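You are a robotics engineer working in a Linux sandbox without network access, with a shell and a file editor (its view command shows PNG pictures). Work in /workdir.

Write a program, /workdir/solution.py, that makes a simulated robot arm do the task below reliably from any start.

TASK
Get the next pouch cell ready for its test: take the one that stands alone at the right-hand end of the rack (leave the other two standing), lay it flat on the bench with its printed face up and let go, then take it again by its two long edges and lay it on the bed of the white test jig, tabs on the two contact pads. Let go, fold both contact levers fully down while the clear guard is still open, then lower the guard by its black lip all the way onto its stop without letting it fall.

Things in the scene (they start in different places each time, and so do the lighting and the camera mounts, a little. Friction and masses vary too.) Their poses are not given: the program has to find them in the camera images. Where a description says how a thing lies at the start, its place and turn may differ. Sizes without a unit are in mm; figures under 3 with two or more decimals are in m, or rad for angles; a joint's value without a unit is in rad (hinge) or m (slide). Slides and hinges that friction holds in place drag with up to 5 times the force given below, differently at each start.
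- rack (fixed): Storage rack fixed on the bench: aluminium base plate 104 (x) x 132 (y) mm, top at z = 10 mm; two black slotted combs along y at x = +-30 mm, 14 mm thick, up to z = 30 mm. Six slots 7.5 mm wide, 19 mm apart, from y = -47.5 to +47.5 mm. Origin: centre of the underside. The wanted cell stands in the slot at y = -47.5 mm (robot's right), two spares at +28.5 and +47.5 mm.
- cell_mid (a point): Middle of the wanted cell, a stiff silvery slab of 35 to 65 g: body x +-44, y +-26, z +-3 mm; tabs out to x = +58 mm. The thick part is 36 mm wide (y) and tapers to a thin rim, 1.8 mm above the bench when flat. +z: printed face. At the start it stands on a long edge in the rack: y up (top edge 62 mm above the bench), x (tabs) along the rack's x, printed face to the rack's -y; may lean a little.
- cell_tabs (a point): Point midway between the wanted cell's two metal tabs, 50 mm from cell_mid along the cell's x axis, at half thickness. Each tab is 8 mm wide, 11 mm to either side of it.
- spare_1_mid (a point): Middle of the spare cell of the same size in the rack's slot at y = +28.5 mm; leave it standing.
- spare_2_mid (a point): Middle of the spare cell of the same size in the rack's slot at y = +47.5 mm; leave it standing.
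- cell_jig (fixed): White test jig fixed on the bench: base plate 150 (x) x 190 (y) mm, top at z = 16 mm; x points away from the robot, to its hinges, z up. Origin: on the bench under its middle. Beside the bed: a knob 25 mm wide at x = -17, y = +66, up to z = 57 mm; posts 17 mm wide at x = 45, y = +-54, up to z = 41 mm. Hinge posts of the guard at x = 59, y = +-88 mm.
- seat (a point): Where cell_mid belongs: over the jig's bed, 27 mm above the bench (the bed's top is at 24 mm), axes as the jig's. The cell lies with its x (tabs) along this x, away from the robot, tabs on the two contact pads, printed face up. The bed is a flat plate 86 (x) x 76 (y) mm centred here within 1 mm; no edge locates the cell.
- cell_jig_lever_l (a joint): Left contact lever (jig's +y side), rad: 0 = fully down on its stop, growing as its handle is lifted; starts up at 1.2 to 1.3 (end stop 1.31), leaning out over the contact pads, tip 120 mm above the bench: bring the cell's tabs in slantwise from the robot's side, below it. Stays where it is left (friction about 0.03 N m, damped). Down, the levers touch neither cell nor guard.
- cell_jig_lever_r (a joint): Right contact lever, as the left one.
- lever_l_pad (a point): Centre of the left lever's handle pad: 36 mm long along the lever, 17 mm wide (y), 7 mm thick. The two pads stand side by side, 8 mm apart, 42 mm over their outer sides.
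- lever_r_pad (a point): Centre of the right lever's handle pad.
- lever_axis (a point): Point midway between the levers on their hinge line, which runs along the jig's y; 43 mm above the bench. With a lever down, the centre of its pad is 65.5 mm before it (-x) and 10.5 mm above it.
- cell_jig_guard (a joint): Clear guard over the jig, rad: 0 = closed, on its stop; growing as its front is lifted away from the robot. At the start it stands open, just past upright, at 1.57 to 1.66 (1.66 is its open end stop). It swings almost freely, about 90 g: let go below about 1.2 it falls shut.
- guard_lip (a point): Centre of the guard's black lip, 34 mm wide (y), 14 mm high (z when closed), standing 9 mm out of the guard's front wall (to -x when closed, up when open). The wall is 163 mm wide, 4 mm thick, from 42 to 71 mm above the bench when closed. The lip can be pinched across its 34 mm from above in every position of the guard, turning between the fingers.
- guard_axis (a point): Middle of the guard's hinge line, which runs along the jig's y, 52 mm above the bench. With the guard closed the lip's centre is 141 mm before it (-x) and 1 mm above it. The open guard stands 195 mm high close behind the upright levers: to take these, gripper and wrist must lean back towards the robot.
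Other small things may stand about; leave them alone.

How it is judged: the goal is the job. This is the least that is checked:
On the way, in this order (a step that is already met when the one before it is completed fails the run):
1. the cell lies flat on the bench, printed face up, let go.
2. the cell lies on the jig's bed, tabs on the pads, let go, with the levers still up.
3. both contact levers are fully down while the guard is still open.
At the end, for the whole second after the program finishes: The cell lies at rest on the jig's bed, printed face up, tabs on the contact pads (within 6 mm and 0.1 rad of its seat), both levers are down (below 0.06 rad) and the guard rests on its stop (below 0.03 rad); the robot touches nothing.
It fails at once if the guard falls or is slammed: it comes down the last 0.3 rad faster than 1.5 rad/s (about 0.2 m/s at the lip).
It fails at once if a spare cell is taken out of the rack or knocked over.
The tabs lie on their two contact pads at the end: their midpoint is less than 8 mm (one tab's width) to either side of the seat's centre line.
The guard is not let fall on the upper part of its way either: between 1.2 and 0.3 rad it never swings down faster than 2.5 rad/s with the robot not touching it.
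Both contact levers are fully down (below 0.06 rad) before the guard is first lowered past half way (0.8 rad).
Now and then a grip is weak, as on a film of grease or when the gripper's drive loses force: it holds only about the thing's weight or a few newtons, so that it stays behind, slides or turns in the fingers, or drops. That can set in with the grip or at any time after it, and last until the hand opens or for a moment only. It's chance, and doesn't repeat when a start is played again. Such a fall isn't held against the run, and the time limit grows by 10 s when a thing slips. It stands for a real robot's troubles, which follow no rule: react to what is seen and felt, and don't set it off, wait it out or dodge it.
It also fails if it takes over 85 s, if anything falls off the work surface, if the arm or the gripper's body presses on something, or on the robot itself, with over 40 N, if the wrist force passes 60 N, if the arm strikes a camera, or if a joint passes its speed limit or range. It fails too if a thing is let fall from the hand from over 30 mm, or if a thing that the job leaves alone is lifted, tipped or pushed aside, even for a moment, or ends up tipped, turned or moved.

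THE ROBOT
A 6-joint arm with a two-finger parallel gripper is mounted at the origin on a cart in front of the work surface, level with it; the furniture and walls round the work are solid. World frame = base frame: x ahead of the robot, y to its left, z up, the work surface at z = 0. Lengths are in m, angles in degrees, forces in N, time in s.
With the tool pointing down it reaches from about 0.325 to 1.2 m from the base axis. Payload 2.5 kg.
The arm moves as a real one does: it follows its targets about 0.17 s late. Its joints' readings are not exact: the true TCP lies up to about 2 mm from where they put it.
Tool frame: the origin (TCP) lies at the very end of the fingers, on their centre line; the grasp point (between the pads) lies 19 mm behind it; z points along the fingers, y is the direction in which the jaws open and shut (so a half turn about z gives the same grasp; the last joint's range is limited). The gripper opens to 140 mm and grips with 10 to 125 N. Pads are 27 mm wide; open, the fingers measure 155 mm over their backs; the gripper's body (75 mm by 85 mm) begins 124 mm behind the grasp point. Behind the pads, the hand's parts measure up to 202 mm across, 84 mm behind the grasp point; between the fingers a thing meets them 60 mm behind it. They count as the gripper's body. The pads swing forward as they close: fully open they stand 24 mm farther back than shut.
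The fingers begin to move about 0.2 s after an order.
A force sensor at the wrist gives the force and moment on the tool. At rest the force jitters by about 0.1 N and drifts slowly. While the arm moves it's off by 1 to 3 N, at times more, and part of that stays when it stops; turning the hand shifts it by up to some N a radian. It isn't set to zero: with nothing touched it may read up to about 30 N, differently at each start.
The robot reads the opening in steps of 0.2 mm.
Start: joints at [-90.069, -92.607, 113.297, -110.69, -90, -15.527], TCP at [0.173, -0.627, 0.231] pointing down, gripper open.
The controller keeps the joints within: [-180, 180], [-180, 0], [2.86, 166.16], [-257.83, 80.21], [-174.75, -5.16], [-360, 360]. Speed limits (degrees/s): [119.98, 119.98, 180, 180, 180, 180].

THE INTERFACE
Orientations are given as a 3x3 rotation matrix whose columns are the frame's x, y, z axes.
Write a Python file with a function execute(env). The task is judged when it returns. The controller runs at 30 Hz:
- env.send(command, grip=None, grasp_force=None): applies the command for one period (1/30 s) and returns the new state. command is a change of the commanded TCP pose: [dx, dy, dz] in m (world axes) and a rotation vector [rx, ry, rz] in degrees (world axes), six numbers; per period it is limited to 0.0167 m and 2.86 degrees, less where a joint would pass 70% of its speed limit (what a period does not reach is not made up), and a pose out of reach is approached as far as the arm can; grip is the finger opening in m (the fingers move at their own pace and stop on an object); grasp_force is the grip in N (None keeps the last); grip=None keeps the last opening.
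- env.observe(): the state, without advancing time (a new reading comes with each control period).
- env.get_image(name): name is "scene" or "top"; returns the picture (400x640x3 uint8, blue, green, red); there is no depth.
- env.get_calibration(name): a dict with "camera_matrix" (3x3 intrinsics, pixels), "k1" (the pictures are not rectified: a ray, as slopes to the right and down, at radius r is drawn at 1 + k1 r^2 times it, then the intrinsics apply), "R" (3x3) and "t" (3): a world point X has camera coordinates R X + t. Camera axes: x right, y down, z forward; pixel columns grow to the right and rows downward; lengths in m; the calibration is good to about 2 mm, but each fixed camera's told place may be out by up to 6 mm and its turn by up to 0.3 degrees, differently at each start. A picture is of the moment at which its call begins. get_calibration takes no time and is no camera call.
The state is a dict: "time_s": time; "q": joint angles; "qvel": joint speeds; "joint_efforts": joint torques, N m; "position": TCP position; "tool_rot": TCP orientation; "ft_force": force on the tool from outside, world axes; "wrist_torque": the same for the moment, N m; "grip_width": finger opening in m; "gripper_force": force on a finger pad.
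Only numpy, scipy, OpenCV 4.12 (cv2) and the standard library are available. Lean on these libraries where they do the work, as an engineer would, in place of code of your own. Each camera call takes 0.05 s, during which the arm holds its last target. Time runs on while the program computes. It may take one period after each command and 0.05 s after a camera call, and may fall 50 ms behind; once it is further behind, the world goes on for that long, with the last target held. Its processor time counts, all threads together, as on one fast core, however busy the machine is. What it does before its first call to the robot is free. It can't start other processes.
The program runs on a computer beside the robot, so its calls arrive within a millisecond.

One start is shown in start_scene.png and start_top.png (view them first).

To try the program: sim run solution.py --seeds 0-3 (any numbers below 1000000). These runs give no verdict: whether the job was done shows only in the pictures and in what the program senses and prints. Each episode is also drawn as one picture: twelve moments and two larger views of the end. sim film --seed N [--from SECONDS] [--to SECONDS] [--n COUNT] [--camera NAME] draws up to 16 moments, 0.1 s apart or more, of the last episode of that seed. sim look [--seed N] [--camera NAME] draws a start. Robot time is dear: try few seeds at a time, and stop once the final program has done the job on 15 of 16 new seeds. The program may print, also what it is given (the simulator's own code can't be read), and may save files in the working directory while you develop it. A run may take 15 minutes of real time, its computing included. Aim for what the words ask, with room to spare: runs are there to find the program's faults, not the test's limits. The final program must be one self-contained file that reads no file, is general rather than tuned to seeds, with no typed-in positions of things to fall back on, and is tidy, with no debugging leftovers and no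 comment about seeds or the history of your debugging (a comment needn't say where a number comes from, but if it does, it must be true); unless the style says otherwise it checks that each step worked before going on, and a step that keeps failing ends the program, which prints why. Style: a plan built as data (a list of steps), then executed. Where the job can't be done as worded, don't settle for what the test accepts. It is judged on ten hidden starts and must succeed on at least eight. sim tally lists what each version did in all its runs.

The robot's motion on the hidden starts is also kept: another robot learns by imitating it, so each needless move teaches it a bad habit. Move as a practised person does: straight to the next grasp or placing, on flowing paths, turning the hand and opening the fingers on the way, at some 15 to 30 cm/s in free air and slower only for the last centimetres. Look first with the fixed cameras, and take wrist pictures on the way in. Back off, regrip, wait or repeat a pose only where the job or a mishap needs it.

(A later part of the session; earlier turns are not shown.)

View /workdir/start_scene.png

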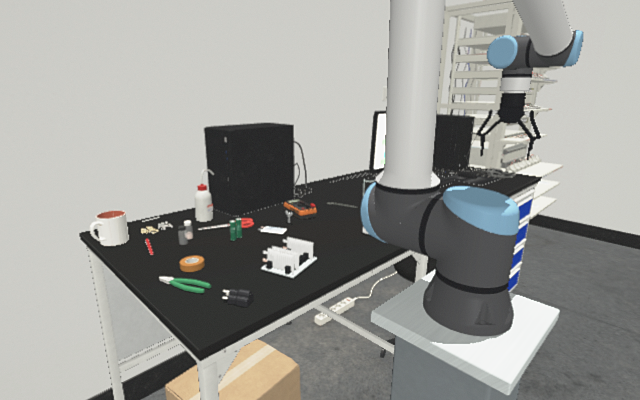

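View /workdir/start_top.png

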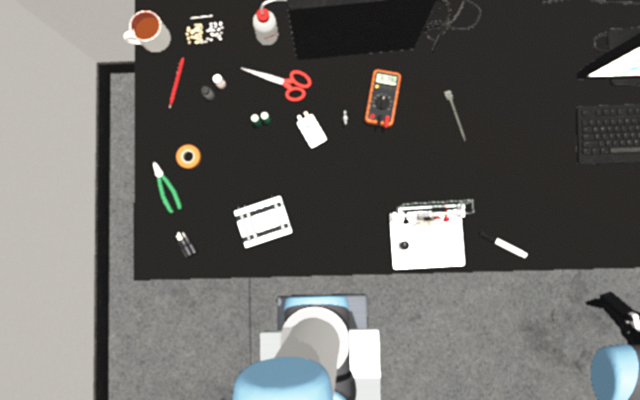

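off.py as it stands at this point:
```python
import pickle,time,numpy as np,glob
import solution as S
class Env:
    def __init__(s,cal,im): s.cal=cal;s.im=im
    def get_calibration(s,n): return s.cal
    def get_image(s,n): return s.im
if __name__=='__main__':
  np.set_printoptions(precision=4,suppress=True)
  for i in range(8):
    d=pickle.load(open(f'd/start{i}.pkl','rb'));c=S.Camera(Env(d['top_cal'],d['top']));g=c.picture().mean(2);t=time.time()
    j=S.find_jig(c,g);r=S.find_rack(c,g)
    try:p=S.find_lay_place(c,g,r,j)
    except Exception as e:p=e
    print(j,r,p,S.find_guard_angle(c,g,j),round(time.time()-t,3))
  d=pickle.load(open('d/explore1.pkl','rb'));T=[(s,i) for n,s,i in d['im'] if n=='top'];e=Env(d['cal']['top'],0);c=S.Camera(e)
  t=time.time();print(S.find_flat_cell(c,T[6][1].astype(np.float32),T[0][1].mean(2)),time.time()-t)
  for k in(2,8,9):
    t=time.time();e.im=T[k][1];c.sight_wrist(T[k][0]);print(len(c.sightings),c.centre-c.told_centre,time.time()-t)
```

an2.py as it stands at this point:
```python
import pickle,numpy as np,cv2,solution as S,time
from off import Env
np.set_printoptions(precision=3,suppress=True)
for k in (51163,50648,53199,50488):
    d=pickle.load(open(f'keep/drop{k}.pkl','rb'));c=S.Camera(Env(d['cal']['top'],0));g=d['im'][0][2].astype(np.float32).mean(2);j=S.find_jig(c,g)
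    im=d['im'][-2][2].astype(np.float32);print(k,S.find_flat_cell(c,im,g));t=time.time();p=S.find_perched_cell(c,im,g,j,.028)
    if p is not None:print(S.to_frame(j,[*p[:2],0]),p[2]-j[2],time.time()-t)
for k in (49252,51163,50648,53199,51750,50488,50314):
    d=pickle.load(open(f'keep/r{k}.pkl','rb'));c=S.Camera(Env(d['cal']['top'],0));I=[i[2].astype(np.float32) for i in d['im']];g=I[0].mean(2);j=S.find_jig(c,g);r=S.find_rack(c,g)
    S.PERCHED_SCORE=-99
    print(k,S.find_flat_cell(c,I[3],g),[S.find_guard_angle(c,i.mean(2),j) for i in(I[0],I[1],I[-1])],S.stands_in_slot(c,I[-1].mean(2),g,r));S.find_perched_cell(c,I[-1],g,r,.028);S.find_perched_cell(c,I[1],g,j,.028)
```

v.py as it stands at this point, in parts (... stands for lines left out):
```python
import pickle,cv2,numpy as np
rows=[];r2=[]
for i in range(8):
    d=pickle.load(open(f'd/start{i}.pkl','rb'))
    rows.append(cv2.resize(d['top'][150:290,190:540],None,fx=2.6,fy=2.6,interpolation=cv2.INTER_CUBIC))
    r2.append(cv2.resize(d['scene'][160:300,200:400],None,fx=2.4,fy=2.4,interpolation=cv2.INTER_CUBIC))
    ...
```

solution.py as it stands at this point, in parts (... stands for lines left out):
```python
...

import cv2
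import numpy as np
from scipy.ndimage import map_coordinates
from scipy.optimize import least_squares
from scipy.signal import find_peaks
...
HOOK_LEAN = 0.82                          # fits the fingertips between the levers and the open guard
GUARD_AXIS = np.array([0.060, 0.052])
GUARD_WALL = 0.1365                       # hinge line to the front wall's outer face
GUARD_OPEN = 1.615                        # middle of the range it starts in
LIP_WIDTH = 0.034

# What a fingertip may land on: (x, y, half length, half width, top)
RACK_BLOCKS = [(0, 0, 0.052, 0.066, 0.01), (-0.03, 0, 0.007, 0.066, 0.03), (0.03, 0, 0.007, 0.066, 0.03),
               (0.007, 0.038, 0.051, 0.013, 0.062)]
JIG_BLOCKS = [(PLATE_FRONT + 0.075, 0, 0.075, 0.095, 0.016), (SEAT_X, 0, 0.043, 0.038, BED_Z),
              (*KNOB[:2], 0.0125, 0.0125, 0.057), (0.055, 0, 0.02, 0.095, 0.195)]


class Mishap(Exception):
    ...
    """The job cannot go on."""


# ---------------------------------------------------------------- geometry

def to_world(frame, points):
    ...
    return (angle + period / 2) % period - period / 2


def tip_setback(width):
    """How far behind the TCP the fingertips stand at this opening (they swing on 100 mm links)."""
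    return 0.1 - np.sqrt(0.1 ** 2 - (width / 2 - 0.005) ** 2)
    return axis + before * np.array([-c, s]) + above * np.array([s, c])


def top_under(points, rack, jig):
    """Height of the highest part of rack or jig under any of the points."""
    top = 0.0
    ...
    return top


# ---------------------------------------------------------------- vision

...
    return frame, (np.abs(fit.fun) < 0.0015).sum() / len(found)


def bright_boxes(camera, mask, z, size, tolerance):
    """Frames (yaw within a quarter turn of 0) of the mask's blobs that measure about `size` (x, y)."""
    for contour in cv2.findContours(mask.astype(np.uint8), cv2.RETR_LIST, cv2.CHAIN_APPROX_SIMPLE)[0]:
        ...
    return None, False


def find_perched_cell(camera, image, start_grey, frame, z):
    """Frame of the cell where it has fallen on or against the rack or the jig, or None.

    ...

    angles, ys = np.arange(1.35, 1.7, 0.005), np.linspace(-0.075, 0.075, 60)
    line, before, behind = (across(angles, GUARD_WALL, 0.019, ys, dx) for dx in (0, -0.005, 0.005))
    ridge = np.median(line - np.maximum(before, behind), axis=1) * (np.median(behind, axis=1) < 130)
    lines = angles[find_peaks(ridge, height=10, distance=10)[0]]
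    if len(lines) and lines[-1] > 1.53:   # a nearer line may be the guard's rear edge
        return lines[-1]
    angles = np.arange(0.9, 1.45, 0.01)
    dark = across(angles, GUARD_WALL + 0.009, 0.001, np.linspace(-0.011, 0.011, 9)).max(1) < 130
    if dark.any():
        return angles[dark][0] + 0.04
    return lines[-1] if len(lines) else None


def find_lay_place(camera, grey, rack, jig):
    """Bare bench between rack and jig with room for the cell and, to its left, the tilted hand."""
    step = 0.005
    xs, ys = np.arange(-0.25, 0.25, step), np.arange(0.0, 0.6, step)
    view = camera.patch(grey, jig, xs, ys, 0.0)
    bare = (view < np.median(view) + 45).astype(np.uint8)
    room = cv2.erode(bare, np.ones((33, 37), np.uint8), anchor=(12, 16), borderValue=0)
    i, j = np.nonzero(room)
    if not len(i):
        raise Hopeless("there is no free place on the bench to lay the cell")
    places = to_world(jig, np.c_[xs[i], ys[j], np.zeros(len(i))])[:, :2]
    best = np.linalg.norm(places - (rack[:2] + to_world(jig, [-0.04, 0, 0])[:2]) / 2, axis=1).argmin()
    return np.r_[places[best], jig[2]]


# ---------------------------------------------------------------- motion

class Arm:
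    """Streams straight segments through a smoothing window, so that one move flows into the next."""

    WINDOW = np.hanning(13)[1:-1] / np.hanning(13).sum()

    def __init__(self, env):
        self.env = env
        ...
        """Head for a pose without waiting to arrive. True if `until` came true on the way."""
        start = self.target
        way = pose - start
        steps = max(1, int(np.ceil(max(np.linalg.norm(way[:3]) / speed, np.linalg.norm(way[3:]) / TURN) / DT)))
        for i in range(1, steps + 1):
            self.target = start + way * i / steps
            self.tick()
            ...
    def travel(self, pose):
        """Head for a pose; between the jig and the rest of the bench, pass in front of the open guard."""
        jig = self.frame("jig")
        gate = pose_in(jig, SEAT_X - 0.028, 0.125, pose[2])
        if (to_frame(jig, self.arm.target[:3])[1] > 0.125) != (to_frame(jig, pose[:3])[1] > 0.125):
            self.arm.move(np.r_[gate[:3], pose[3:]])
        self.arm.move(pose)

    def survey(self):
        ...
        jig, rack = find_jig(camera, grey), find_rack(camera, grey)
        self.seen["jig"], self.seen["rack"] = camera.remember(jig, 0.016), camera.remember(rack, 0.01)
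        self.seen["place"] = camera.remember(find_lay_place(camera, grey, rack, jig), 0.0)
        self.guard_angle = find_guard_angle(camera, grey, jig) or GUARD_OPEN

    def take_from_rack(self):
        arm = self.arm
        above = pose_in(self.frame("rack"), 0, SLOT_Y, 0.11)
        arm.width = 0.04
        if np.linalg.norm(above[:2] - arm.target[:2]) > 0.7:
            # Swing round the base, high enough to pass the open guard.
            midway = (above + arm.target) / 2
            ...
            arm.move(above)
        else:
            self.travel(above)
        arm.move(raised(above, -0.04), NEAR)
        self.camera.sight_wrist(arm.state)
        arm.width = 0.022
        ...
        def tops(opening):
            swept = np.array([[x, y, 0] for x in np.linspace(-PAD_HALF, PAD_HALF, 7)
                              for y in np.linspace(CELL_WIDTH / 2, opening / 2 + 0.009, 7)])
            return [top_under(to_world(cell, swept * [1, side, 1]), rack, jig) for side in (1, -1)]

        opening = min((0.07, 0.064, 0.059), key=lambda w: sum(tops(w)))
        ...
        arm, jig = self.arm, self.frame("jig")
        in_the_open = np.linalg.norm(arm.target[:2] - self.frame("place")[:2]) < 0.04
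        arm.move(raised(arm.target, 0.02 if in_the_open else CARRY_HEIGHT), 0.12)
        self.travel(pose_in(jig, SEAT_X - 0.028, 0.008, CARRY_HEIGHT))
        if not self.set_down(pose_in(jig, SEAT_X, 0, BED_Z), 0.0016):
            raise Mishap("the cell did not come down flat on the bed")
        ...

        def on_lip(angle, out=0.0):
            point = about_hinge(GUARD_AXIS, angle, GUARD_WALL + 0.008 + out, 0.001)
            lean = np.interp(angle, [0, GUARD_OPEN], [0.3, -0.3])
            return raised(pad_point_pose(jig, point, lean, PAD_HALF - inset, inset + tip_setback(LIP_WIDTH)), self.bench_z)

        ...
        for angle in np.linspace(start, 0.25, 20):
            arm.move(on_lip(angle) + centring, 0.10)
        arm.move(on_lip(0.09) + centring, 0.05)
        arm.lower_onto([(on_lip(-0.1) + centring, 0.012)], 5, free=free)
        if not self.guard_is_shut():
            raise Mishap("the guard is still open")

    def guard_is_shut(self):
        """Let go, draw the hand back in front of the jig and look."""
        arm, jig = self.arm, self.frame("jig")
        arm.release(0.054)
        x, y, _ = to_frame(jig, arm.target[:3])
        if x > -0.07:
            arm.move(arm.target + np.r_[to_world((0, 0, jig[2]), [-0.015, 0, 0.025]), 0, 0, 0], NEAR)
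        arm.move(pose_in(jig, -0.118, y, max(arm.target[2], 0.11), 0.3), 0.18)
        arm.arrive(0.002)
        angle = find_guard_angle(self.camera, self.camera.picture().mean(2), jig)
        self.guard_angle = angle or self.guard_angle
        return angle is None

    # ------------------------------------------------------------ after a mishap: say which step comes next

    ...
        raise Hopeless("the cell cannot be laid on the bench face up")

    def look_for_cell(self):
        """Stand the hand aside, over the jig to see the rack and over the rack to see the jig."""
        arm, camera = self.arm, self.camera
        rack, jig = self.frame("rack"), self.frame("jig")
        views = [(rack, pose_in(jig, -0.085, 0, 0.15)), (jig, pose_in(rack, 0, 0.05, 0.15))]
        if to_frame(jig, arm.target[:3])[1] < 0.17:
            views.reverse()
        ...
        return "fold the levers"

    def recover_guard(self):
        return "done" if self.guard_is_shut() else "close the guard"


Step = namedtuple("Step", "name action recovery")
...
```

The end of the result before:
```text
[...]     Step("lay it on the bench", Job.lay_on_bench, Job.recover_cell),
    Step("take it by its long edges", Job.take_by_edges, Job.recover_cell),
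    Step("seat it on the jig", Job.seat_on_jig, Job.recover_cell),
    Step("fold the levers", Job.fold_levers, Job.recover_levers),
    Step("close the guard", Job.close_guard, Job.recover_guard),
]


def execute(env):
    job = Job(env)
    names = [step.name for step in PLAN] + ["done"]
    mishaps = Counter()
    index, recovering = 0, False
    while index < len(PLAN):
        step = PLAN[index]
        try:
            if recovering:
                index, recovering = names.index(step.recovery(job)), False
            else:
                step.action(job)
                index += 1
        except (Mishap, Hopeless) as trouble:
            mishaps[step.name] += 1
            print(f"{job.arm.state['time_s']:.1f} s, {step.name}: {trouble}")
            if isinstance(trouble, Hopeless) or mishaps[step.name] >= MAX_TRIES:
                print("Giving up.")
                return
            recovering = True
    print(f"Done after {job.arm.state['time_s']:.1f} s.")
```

```bash
cd /workdir; cat > an4.py <<'E'
import pickle,glob,os,numpy as np,cv2,solution as S
from off import Env
np.set_printoptions(precision=3,suppress=True)
def load():
    out=[]
    for f in sorted(glob.glob('surv/*.pkl')):
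        d=pickle.load(open(f,'rb'));out.append((f,d['cal']['top'],d['im'][0][2]))
    return out
if __name__=='__main__':
  ims=[]
  for f,cal,im in load():
    c=S.Camera(Env(cal,im));g=c.picture().mean(2);bad=None
    try:
        j=S.find_jig(c,g);r=S.find_rack(c,g);a=S.find_guard_angle(c,g,j)
        if not 1.56<a<1.675:bad='guard %.3f'%a
        p=S.find_lay_place(c,g,r,j)
        if np.linalg.norm(p[:2]-(r[:2]+j[:2])/2)>.06:bad='far'
        if j[0]<.43:bad='near'
    except S.Hopeless as e:bad=str(e)
    if bad:
        print(f,bad);v=cv2.resize(im[90:300,200:520],None,fx=1.9,fy=1.9,interpolation=cv2.INTER_CUBIC);cv2.putText(v,bad[:25],(5,20),0,.7,(0,255,0),2);ims.append(v)
  ims+=[ims[0]*0]*(-len(ims)%3);cv2.imwrite('a.png',np.vstack([np.hstack(ims[i:i+3]) for i in range(0,len(ims),3)]))
E
mkdir -p surv; for f in $(ls -t d/r*.pkl | head -36); do mv $f surv/; done; ls surv | wc -l; ls d; python3 an4.py
```

View /workdir/a.png

```text
36
explore1.pkl
r49252.pkl
r50314.pkl
r50488.pkl
r50648.pkl
r51163.pkl
r51750.pkl
r52747.pkl
r53199.pkl
start0.pkl
start1.pkl
start2.pkl
start3.pkl
start4.pkl
start5.pkl
start6.pkl
start7.pkl
surv/r49904.pkl far
surv/r50567.pkl guard 1.545
surv/r51059.pkl there is no free place on the bench to lay the cell
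surv/r51679.pkl guard 1.680
surv/r52055.pkl near
surv/r52465.pkl the jig is not to be seen
surv/r52586.pkl guard 1.680
surv/r52781.pkl far
surv/r53219.pkl the jig is not to be seen
```

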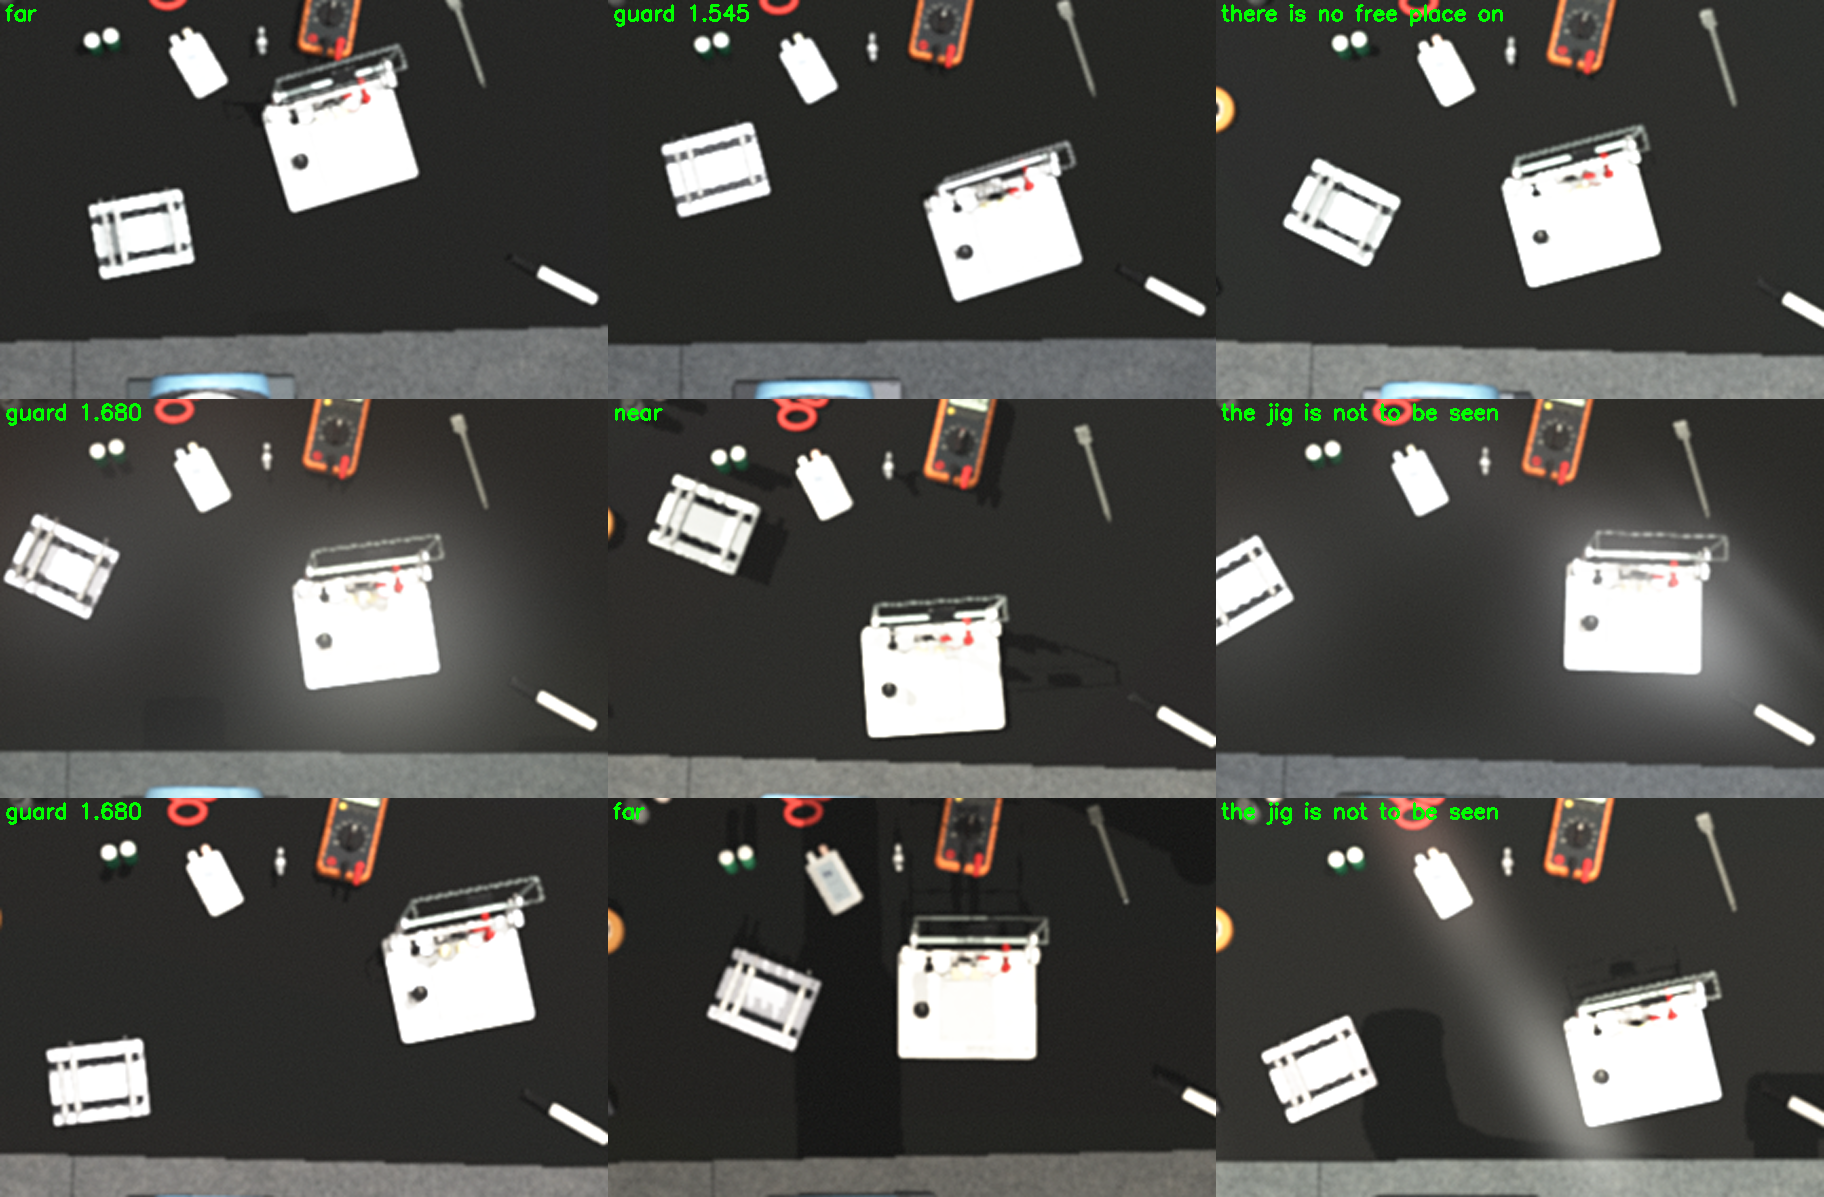

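```bash
cd /workdir; python3 - <<'E'
s=open('solution.py').read()
def rep(a,b):
    global s
    assert s.count(a)==1,(a,s.count(a)); s=s.replace(a,b)
def between(a,b,new):
    global s
    i=s.index(a);j=s.index(b,i);s=s[:i]+new+s[j:]

rep("# Hand\n","""# Arm and hand
SHOULDER_Z, UPPER_ARM, FOREARM = 0.1807, 0.6127, 0.5716
WRIST_OFFSET, WRIST_LINK, WRIST_TO_TCP = 0.1742, 0.1199, 0.3597
JOINT_SPEEDS = 0.58 * np.radians([120, 120, 180, 180, 180, 180])   # the controller cuts off at 70%
""")
rep("""(0.055, 0, 0.02, 0.095, 0.195)]
""","""(0.065, 0, 0.03, 0.095, 0.195)]
# Room needed where the cell is laid down, the hand tilted to its left: (half length, from y, to y, free above z)
LAY_ROOM = [(0.07, -0.05, 0.05, 0.0), (0.03, 0.05, 0.125, 0.011), (0.04, 0.125, 0.21, 0.031), (0.06, -0.11, 0.25, 0.075)]
""")
rep('''def tip_setback''','''def joint_angles(pose):
    """The six joint angles for a hand pose, each up to a constant and a sign."""
    x, _, z = rotation_of(pose).as_matrix().T
    wrist = pose[:3] - WRIST_TO_TCP * z - [0, 0, SHOULDER_Z]
    base = np.arctan2(wrist[1], wrist[0]) - np.arcsin(WRIST_OFFSET / np.hypot(*wrist[:2]))
    out, side = to_world((0, 0, base), np.eye(3)[:2])
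    link = np.cross(z, side) / np.linalg.norm(np.cross(z, side))
    end = wrist - WRIST_LINK * link
    elbow = np.arccos(((end @ out) ** 2 + end[2] ** 2 - UPPER_ARM ** 2 - FOREARM ** 2) / (2 * UPPER_ARM * FOREARM))
    shoulder = np.arctan2(end[2], end @ out) + np.arctan2(FOREARM * np.sin(elbow), UPPER_ARM + FOREARM * np.cos(elbow))
    return np.array([base, shoulder, elbow, np.arctan2(link[2], link @ out) - shoulder + elbow,
                     np.arccos(z @ side), np.arctan2(x @ np.cross(z, link), x @ link)])


def tip_setback''')
between("def top_under","# ------------",'''def tops_under(points, rack, jig, margin=0.0):
    """Height of rack or jig under each of the points, 0 on the bench."""
    tops = np.zeros(points.shape[:-1])
    for frame, blocks in ((rack, RACK_BLOCKS), (jig, JIG_BLOCKS)):
        local = to_frame(frame, points)[..., :2]
        for x, y, half_x, half_y, height in blocks:
            tops = np.maximum(tops, height * (np.abs(local - [x, y]) - margin < [half_x, half_y]).all(-1))
    return tops


''')
rep("[top_under(to_world(cell, swept * [1, side, 1]), rack, jig) for","[tops_under(to_world(cell, swept * [1, side, 1]), rack, jig).max() for")
between("def bright_boxes","def find_perched",'''def bright_boxes(camera, grey, z, size, tolerance, tidy):
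    """Frames (yaw within a quarter turn of 0) of bright blobs that measure about `size` (x, y).

    Glare lifts the bench and shadow dims the things on it, so several levels are tried.
    `tidy` is the morphological (operation, pixels) applied to each mask.
    """
    kernel = cv2.getStructuringElement(cv2.MORPH_ELLIPSE, (tidy[1], tidy[1]))
    for level in (150, 190, 110, 225, 80):
        mask = cv2.morphologyEx((grey > level).astype(np.uint8), tidy[0], kernel)
        for contour in cv2.findContours(mask, cv2.RETR_LIST, cv2.CHAIN_APPROX_SIMPLE)[0]:
            if cv2.contourArea(contour) < 200:
                continue
            (x, y), (a, b), angle = cv2.minAreaRect(camera.on_plane(contour[:, 0], z)[:, :2].astype(np.float32))
            if (a > b) != (size[0] > size[1]):
                a, b, angle = b, a, angle + 90
            if max(abs(a - size[0]), abs(b - size[1])) < tolerance:
                yield np.array([x, y, wrap(np.radians(angle), np.pi)])


def find_jig(camera, grey):
    """The white plate's three free edges give the frame; the dark knob confirms it."""
    sides = [((-1, 0), -PLATE_FRONT, -0.085, 0.085), ((0, 1), 0.095, -0.07, 0.035), ((0, -1), 0.095, -0.07, 0.025)]
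    for box in bright_boxes(camera, grey, 0.016, (0.15, 0.19), 0.03, (cv2.MORPH_OPEN, 9)):
        # The hinges blur the far end, so start from each of a few places along x.
        starts = [np.r_[to_world(box, [dx, 0, 0])[:2], box[2]] for dx in (0.003, -0.005, 0.011)]
        for start in starts:
            frame, agreement = fit_outline(camera, grey, start, sides, 0.016)
            around = np.linspace(-0.024, 0.024, 9)
            knob = camera.patch(grey, frame, KNOB[0] + around, KNOB[1] + around, KNOB[2])
            if agreement > 0.75 and knob[3:6, 3:6].mean() < np.median(knob) - 30:
                return frame
    raise Hopeless("the jig is not to be seen")


def find_rack(camera, grey):
    """A bright plate of the rack's size, crossed by two dark combs."""
    sides = [((s, 0), 0.052, -0.058, 0.058) for s in (-1, 1)] + [((0, s), 0.066, -0.046, 0.046) for s in (-1, 1)]
    for box in bright_boxes(camera, grey, 0.01, (0.104, 0.132), 0.018, (cv2.MORPH_CLOSE, 7)):
        frame, agreement = fit_outline(camera, grey, box, sides, 0.01)
        comb_a, middle, comb_b = camera.patch(grey, frame, [-0.03, 0, 0.03], np.linspace(-0.03, 0.01, 9), 0.025).mean(1)
        if agreement > 0.5 and max(comb_a, comb_b) < middle - 20:
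            return frame
    raise Hopeless("the rack is not to be seen")


def find_flat_cell(camera, image, start_grey):
    """The cell lying on bench that was bare at the start: (frame or None, printed face up)."""
    grey = image.mean(2)
    new = grey * (grey - start_grey > 35)
    sides = [((-1, 0), 0.044, -0.02, 0.02)] + [((0, s), CELL_WIDTH / 2, -0.038, 0.038) for s in (-1, 1)]
    for box in bright_boxes(camera, new, 0.003, (0.094, 0.054), 0.014, (cv2.MORPH_OPEN, 7)):
        ends = [camera.patch(new, box, s * np.linspace(0.044, 0.06, 9), [-0.011, 0.011], 0.003).mean() for s in (1, -1)]
        box[2] = wrap(box[2] + np.pi * (ends[1] > ends[0]))
        frame, agreement = fit_outline(camera, grey, box, sides, 0.003)
        red = image[..., 2] - image[..., 0]
        rim = camera.patch(red, frame, np.linspace(-0.03, 0.03, 7), [-0.02, 0.02], 0.003)
        if agreement > 0.6 and np.median(rim) > -20:   # silvery, unlike the robot's blue caps
            # Seen on the printed face with the tabs ahead, the copper tab is the right one.
            tabs = camera.patch(red, frame, np.linspace(0.048, 0.06, 7), np.linspace(-0.019, 0.019, 20), 0.003)
            return frame, tabs[:, 10:].mean() - tabs[:, :10].mean() < 2
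    return None, False


''')
rep("(np.median(behind, axis=1) < 130)","(np.median(behind, axis=1) < 200)")
rep("        return lines[-1]\n    angles","        return np.clip(lines[-1], *GUARD_STARTS)\n    angles")
rep("""    dark = across(angles, GUARD_WALL + 0.009, 0.001, np.linspace(-0.011, 0.011, 9)).max(1) < 130
""","""    lip, flanks = (across(angles, GUARD_WALL + 0.009, 0.001, np.array(ys)).max(1)
                   for ys in (np.linspace(-0.011, 0.011, 9), [-0.04, -0.028, 0.028, 0.04]))
    dark = lip < 0.6 * flanks
""")
rep("GUARD_OPEN = 1.615                        # middle of the range it starts in","GUARD_STARTS = (1.57, 1.66)")
rep("[0, GUARD_OPEN], [0.3, -0.3]","[0, 1.6], [0.3, -0.3]")
rep("self.guard_angle = find_guard_angle(camera, grey, jig) or GUARD_OPEN","self.guard_angle = max(find_guard_angle(camera, grey, jig) or np.mean(GUARD_STARTS), GUARD_STARTS[0])")
between("def find_lay_place","# ------------",'''def find_lay_place(camera, grey, rack, jig):
    """Bare bench on the way from rack to jig, with room for the cell and the tilted hand."""
    step = 0.005
    x, y = np.meshgrid(np.arange(-0.3, 0.3, step), np.arange(0.0, 0.65, step), indexing="ij")
    points = to_world(jig, np.stack([x, y, np.zeros_like(x)], -1))
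    # Sharp edges that are neither the rack's nor the jig's belong to other things, or to the bench's rim.
    edges = camera.sample(cv2.morphologyEx(grey, cv2.MORPH_GRADIENT, np.ones((3, 3))), points) > 40
    other = edges & (tops_under(points, rack, jig, 0.015) == 0)
    heights = np.maximum(tops_under(points, rack, jig, step / 2), 0.07 * other)
    free = (np.hypot(points[..., 0], points[..., 1]) > 0.37) & (y > GATE[1] + 0.005 + 0.85 * np.maximum(x - GATE[0], 0))
    for half, right, left, above in LAY_ROOM:
        half, right, left = (round(length / step) for length in (half, right, left))
        highest = maximum_filter(heights, (2 * half + 1, left - right + 1), mode="nearest")
        free &= np.roll(highest, -(left + right) // 2, axis=1) <= above
    away = np.linalg.norm(points[..., :2] - (rack[:2] + to_world(jig, [-0.04, 0, 0])[:2]) / 2, axis=-1)
    away[~free] = np.inf
    if away.min() > 0.2:
        raise Hopeless("there is no free place on the bench to lay the cell")
    return np.r_[points.reshape(-1, 3)[away.argmin(), :2], jig[2]]


''')
rep("import map_coordinates","import map_coordinates, maximum_filter")
rep("LIP_WIDTH = 0.034\n","LIP_WIDTH = 0.034\nGATE = (-0.045, 0.125)                    # the hand passes here between the jig and the rest of the bench\n")
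rep('''        gate = pose_in(jig, SEAT_X - 0.028, 0.125, pose[2])
        if (to_frame(jig, self.arm.target[:3])[1] > 0.125) != (to_frame(jig, pose[:3])[1] > 0.125):
            self.arm.move(np.r_[gate[:3], pose[3:]])
''','''        if (to_frame(jig, self.arm.target[:3])[1] > GATE[1]) != (to_frame(jig, pose[:3])[1] > GATE[1]):
            self.arm.move(np.r_[to_world(jig, [*GATE, pose[2]]), pose[3:]])
''')
rep("pose_in(jig, SEAT_X - 0.028, 0.008,","pose_in(jig, GATE[0], 0.008,")
between("        if np.linalg.norm(above[:2] - arm.target[:2]) > 0.7:","        arm.move(raised(above, -0.04)",'''        start, end = (to_frame(self.frame("jig"), pose[:3])[1] for pose in (arm.target, above))
        if start < GATE[1]:
            # Swing round the base, staying high until the open guard is passed.
            past = arm.target + (above - arm.target) * min((GATE[1] - start) / (end - start), 1)
            past[:2] *= max(1, 0.42 / np.linalg.norm(past[:2]))
            past[2] = 0.225
            if arm.target[2] > 0.21:
                arm.move(past)
        self.travel(above) if arm.target[2] < 0.21 else arm.move(above)
''')
between("        start, end = (to_frame(self.frame(\"jig\")","        arm.move(raised(above, -0.04)",'''        if arm.target[2] > 0.2:
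            # Swing round the base, staying high until the open guard is passed.
            start, end = (to_frame(self.frame("jig"), pose[:3])[1] for pose in (arm.target, above))
            past = arm.target + (above - arm.target) * np.clip((GATE[1] + 0.01 - start) / (end - start), 0, 1)
            past[:2] *= max(1, 0.42 / np.linalg.norm(past[:2]))
            past[2] = 0.225
            arm.move(past)
            arm.move(above)
        else:
            self.travel(above)
''')
rep('''        steps = max(1, int(np.ceil(max(np.linalg.norm(way[:3]) / speed, np.linalg.norm(way[3:]) / TURN) / DT)))
''','''        joints = np.array([joint_angles(start + way * share) for share in np.linspace(0, 1, 6)])
        seconds = max(np.linalg.norm(way[:3]) / speed, np.linalg.norm(way[3:]) / TURN,
                      5 * (np.abs(wrap(np.diff(joints, axis=0))) / JOINT_SPEEDS).max())
        steps = max(1, int(np.ceil(seconds / DT)))
''')
rep("views = [(rack, pose_in(jig, -0.085, 0, 0.15)), (jig, pose_in(rack, 0, 0.05, 0.15))]","""left = np.array([rack[0], max(rack[1] + 0.05, jig[1] + 0.55), 0.15, jig[2], 0, 0])
        views = [(rack, pose_in(jig, -0.085, 0, 0.15)), (jig, left)]""")
rep("over the jig to see the rack and over the rack to see the jig","before the jig to see the rack and beyond the rack to see the jig")
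rep('''        arm.lower_onto([(on_lip(-0.1) + centring, 0.012)], 5, free=free)
        if not self.guard_is_shut():
            raise Mishap("the guard is still open")

    def guard_is_shut(self):
        """Let go, draw the hand back in front of the jig and look."""
''','''        on_stop = arm.lower_onto([(on_lip(-0.1) + centring, 0.012)], 5, free=free) is not None
        self.leave_guard()
        if not on_stop:
            raise Mishap("the guard's stop was not felt")

    def leave_guard(self):
        """Let go and draw the hand back in front of the jig, out of the camera's view of it."""
''')
rep('''        angle = find_guard_angle(self.camera, self.camera.picture().mean(2), jig)
        self.guard_angle = angle or self.guard_angle
        return angle is None
''','')
rep('''        return "done" if self.guard_is_shut() else "close the guard"
''','''        self.leave_guard()
        self.guard_angle = find_guard_angle(self.camera, self.camera.picture().mean(2), self.frame("jig"))
        print("The guard is shut." if self.guard_angle is None else "The guard is still open.")
        return "done" if self.guard_angle is None else "close the guard"
''')
rep("        if x > -0.07:\n","        if x > -0.07:                     # the guard is not down: first clear its wall\n")
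open('solution.py','w').write(s)
E
cat > an5.py <<'E'
import an4,pickle,numpy as np,cv2,solution as S,time,glob
from off import Env
np.set_printoptions(precision=3,suppress=True,linewidth=200)
L=an4.load()+[(i,d['top_cal'],d['top']) for i,d in ((i,pickle.load(open(f'd/start{i}.pkl','rb'))) for i in range(8))]
ims=[];fo=S.fit_outline;ag=[]
def f(*a):
    r=fo(*a);ag.append(round(r[1],2));return r
S.fit_outline=f
for n,cal,im in L:
    c=S.Camera(Env(cal,im));g=c.picture().mean(2);ag.clear();t=time.time()
    try:
        j=S.find_jig(c,g);r=S.find_rack(c,g);a=S.find_guard_angle(c,g,j);p=S.find_lay_place(c,g,r,j);t=time.time()-t
    except S.Hopeless as e: print(n,e,ag);continue
    xs=np.linspace(-.02,.02,81);k=c.patch(g,j,xs-.017,xs+.066,.055);k=np.clip((k.min()+k.max())/2-k,0,30)
    off=p[:2]-(r[:2]+S.to_world(j,[-.04,0,0])[:2])/2
    print(n,j,r,off,a and round(a,3),np.array([k.sum(1)@xs,k.sum(0)@xs]).__truediv__(k.sum()/1e3).round(1),[float(x) for x in ag],round(t,2))
    if np.linalg.norm(off)>.012:
        v=cv2.resize(im,None,fx=2,fy=2)
        for h,y0,y1,z in S.LAY_ROOM: cv2.polylines(v,[(c.project(S.to_world(p,[[-h,y0,0],[h,y0,0],[h,y1,0],[-h,y1,0]]))*2).astype(np.int32)],True,(0,255,0))
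        ims.append(v[200:600,380:980])
ims+=[ims[0]*0]*(-len(ims)%3);cv2.imwrite('a.png',np.vstack([np.hstack(ims[i:i+3]) for i in range(0,len(ims),3)]))
d=pickle.load(open('d/r49252.pkl','rb'));o=[]
for s in d['log'][::150]:
    a=S.Arm.__new__(S.Arm);a.state=s;q=np.degrees(S.joint_angles(a.pose()));o.append(q-s['q']*[1,-1,1,-1,-1,1])
print(np.array(o).round(1))
E
python3 an5.py; python3 an2.py | cut -c1-200
```

View /workdir/a.png

```text
surv/r49555.pkl [ 0.535 -0.225  0.246] [0.584 0.211 0.037] [-0.009  0.007] 1.615 [0.4 1.6] [1.0, 0.0, 0.91] 0.12
surv/r49681.pkl [ 0.462 -0.253  0.23 ] [0.571 0.142 0.211] [-0.027  0.035] 1.63 [ 1.2 -0.4] [1.0, 0.96] 0.09
surv/r49904.pkl [ 0.576 -0.19   0.261] [0.449 0.099 0.161] [-0.087 -0.025] 1.59 [0.8 1.8] [1.0, 0.99] 0.09
surv/r49910.pkl [ 0.58  -0.168 -0.026] [ 0.458  0.258 -0.375] [ 0.001 -0.001] 1.635 [-1.  -0.3] [1.0, 0.92] 0.08
surv/r49950.pkl [ 0.539 -0.212 -0.05 ] [ 0.52   0.156 -0.27 ] [-0.002 -0.019] 1.66 [1.4 2.1] [1.0, 0.94] 0.08
surv/r50027.pkl [ 0.508 -0.278  0.166] [ 0.436  0.234 -0.003] [-0.002  0.001] 1.635 [0.7 2.5] [1.0, 0.92] 0.09
surv/r50122.pkl [ 0.534 -0.369  0.083] [ 0.572  0.135 -0.319] [-0.  0.] 1.61 [0.3 2.6] [1.0, 0.95] 0.07
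surv/r50426.pkl [ 0.53  -0.343  0.098] [ 0.503  0.055 -0.429] [-0.016 -0.001] 1.63 [0.9 2.6] [1.0, 0.96] 0.1
surv/r50567.pkl [ 0.458 -0.279  0.29 ] [0.547 0.134 0.256] [-0.031  0.027] 1.57 [1.8 2.4] [1.0, 0.96] 0.11
surv/r50571.pkl [ 0.49  -0.22  -0.026] [ 0.407  0.236 -0.252] [-0.002 -0.002] 1.66 [1.4 0.8] [0.97, 0.94] 0.08
surv/r50591.pkl [ 0.501 -0.198  0.15 ] [0.501 0.228 0.247] [-0.002 -0.001] 1.605 [ 0.2 -0.2] [0.98, 0.94] 0.08
surv/r50744.pkl [ 0.554 -0.32   0.289] [0.531 0.123 0.107] [-0.002 -0.001] 1.595 [1.7 2.3] [1.0, 0.96] 0.09
surv/r50753.pkl [ 0.582 -0.201  0.223] [0.387 0.342 0.363] [ 0.    -0.002] 1.615 [-0.2  0.7] [1.0, 0.92] 0.08
surv/r50794.pkl [ 0.516 -0.31   0.3  ] [0.46  0.216 0.13 ] [-0.001  0.   ] 1.655 [1.7 2.3] [1.0, 0.95] 0.07
surv/r50928.pkl [ 0.476 -0.198 -0.058] [ 0.467  0.198 -0.094] [ 0.001 -0.002] 1.655 [2.3 1. ] [1.0, 0.0, 0.91] 0.07
surv/r51050.pkl [ 0.455 -0.228  0.25 ] [0.54 0.25 0.04] [-0.012  0.006] 1.645 [0.7 1.3] [1.0, 0.92] 0.07
surv/r51059.pkl [ 0.489 -0.195  0.28 ] [ 0.487  0.146 -0.431] [-0.054 -0.015] 1.595 [0.5 0.1] [1.0, 0.0, 0.92] 0.09
surv/r51278.pkl [ 0.52  -0.222  0.232] [0.468 0.244 0.277] [0.001 0.003] 1.655 [-0.4  0.9] [1.0, 0.94] 0.09
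surv/r51679.pkl [ 0.478 -0.239  0.138] [ 0.56   0.201 -0.429] [-0.002  0.003] 1.66 [0.4 1.6] [1.0, 0.92] 0.08
surv/r51895.pkl [ 0.495 -0.264 -0.056] [ 0.533  0.225 -0.262] [-0.  0.] 1.64 [1.2 1. ] [0.93, 0.92] 0.08
surv/r52055.pkl [ 0.411 -0.157  0.095] [ 0.623  0.178 -0.346] [-0.047  0.059] 1.655 [ 0.8 -0.7] [1.0, 0.39, 0.94] 0.09
surv/r52160.pkl [ 0.508 -0.164  0.199] [ 0.554  0.228 -0.09 ] [-0.01   0.021] 1.66 [1.3 0.3] [1.0, 0.92] 0.09
surv/r52163.pkl [ 0.458 -0.173  0.198] [ 0.385  0.253 -0.034] [-0.001 -0.001] 1.605 [0.9 0.6] [1.0, 0.92] 0.08
surv/r52205.pkl [ 0.536 -0.267  0.323] [ 0.611  0.166 -0.615] [-0.031  0.018] 1.63 [0.9 1.8] [1.0, 0.94] 0.09
surv/r52446.pkl [ 0.537 -0.377  0.307] [ 0.595  0.118 -0.23 ] [-0.009  0.005] 1.615 [1.3 3.1] [1.0, 0.95] 0.07
surv/r52465.pkl [ 0.505 -0.299 -0.014] [0.528 0.271 0.549] [-0.002  0.   ] 1.65 [0.8 2.4] [1.0, 0.94] 0.09
surv/r52586.pkl [ 0.565 -0.348  0.221] [0.399 0.163 0.145] [ 0.001 -0.002] 1.66 [0. 4.] [1.0, 0.92] 0.09
surv/r52706.pkl [ 0.52  -0.274  0.079] [0.567 0.195 0.397] [-0.002 -0.002] 1.625 [0.7 2.8] [1.0, 0.95] 0.08
surv/r52780.pkl [ 0.459 -0.302  0.213] [0.573 0.143 0.233] [-0.021  0.016] 1.59 [2.2 0.8] [1.0, 0.0, 0.95] 0.08
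surv/r52781.pkl [ 0.515 -0.183 -0.035] [ 0.526  0.104 -0.413] [-0.075  0.009] 1.66 [1.6 1. ] [1.0, 0.94] 0.07
surv/r53006.pkl [ 0.448 -0.228  0.198] [0.428 0.285 0.602] [-0.001  0.002] 1.66 [1.7 2.4] [1.0, 0.94] 0.08
surv/r53193.pkl [ 0.564 -0.339  0.198] [ 0.561  0.209 -0.467] [-0.002  0.001] 1.635 [0.8 3.4] [1.0, 0.94] 0.08
surv/r53219.pkl [ 0.444 -0.282  0.205] [0.429 0.176 0.409] [ 0.001 -0.   ] 1.62 [2.  1.6] [1.0, 0.94] 0.09
surv/r53225.pkl [ 0.465 -0.218  0.2  ] [0.418 0.188 0.348] [-0.023  0.001] 1.6 [1.3 0.5] [1.0, 0.94] 0.09
surv/r53413.pkl [ 0.527 -0.175  0.247] [ 0.457  0.267 -0.304] [-0.001  0.002] 1.59 [ 0.5 -0.1] [1.0, 0.0, 0.92] 0.09
surv/r54724.pkl [ 0.602 -0.157 -0.036] [0.438 0.217 0.233] [-0.001 -0.004] 1.65 [-1.3 -0.1] [1.0, 0.92] 0.08
0 [ 0.474 -0.202  0.104] [ 0.542  0.239 -0.334] [-0.001 -0.001] 1.59 [0.6 0.1] [1.0, 0.91] 0.09
1 [ 0.534 -0.197  0.045] [ 0.497  0.228 -0.097] [-0.001  0.002] 1.645 [-0.1  1.8] [1.0, 0.94] 0.07
2 [ 0.476 -0.308  0.014] [ 0.469  0.246 -0.47 ] [-0.    -0.002] 1.615 [0.7 0.2] [1.0, 0.91] 0.08
3 [ 0.57  -0.279  0.054] [ 0.45   0.249 -0.202] [ 0.001 -0.002] 1.585 [-0.7  2.5] [0.98, 0.95] 0.08
4 [ 0.553 -0.274  0.178] [ 0.455  0.228 -0.083] [-0.001 -0.001] 1.645 [1.4 1.8] [1.0, 0.94] 0.08
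5 [ 0.483 -0.187 -0.04 ] [ 0.515  0.241 -0.393] [0.002 0.   ] 1.625 [0.8 1.1] [1.0, 0.0, 0.94] 0.08
6 [ 0.489 -0.278  0.115] [ 0.399  0.287 -0.122] [-0.002 -0.001] 1.64 [0.9 1.8] [1.0, 0.92] 0.07
7 [ 0.581 -0.223  0.338] [ 0.43   0.236 -0.545] [ 0.001 -0.002] 1.6 [0.7 2.4] [1.0, 0.94] 0.1
[[ -0.    0.1   0.  -90.    0.   -0. ]
 [ -0.    0.1   0.  -90.    0.   -0. ]
 [ -0.    0.1   0.  -90.    0.   -0. ]
 [ -0.    0.1   0.  -90.   -0.   -0. ]
 [ -0.1   0.1   0.  -90.   -0.   -0.1]
 [ -0.    0.1   0.  -90.    0.   -0. ]
 [ -0.1   0.1   0.  -89.9   0.   -0.1]
 [ -0.    0.1   0.  -90.   -0.   -0. ]
 [ -0.    0.1   0.  -90.   -0.   -0. ]
 [ -0.    0.1  -0.  -90.1  -0.   -0. ]
 [ -0.    0.1   0.  -90.    0.   -0. ]]
51163 (None, False)
[-0.018  0.002  0.   ] -0.06981317007977318 1.1713829040527344
50648 (None, False)
[-0.058  0.02   0.   ] -0.3490658503988659 1.0862312316894531
53199 (array([ 0.491, -0.151,  0.17 ]), np.True_)
[-0.04   0.128  0.   ] 0.1396263401595464 1.0016248226165771
50488 (None, False)
[-0.044  0.016  0.   ] 0.0 1.0838897228240967
49252 (array([0.491, 0.012, 0.044]), np.True_) [np.float64(1.6449999999999938), np.float64(1.6449999999999938), None] False
51163 (array([ 0.454, -0.033,  0.013]), np.True_) [np.float64(1.6149999999999944), np.float64(1.6149999999999944), None] False
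50648 (array([ 0.481, -0.024,  0.061]), np.True_) [np.float64(1.584999999999995), np.float64(1.584999999999995), None] False
53199 (array([ 0.483, -0.028,  0.166]), np.True_) [np.float64(1.6449999999999938), np.float64(1.6449999999999938), None] False
51750 (array([ 0.469,  0.019, -0.043]), np.True_) [np.float64(1.6249999999999942), np.float64(1.6299999999999941), None] False
50488 (array([ 0.427, -0.   ,  0.115]), np.True_) [np.float64(1.639999999999994), np.float64(1.639999999999994), None] False
50314 (array([ 0.486, -0.004,  0.331]), np.True_) [np.float64(1.5999999999999948), np.float64(1.5999999999999948), None] False
```

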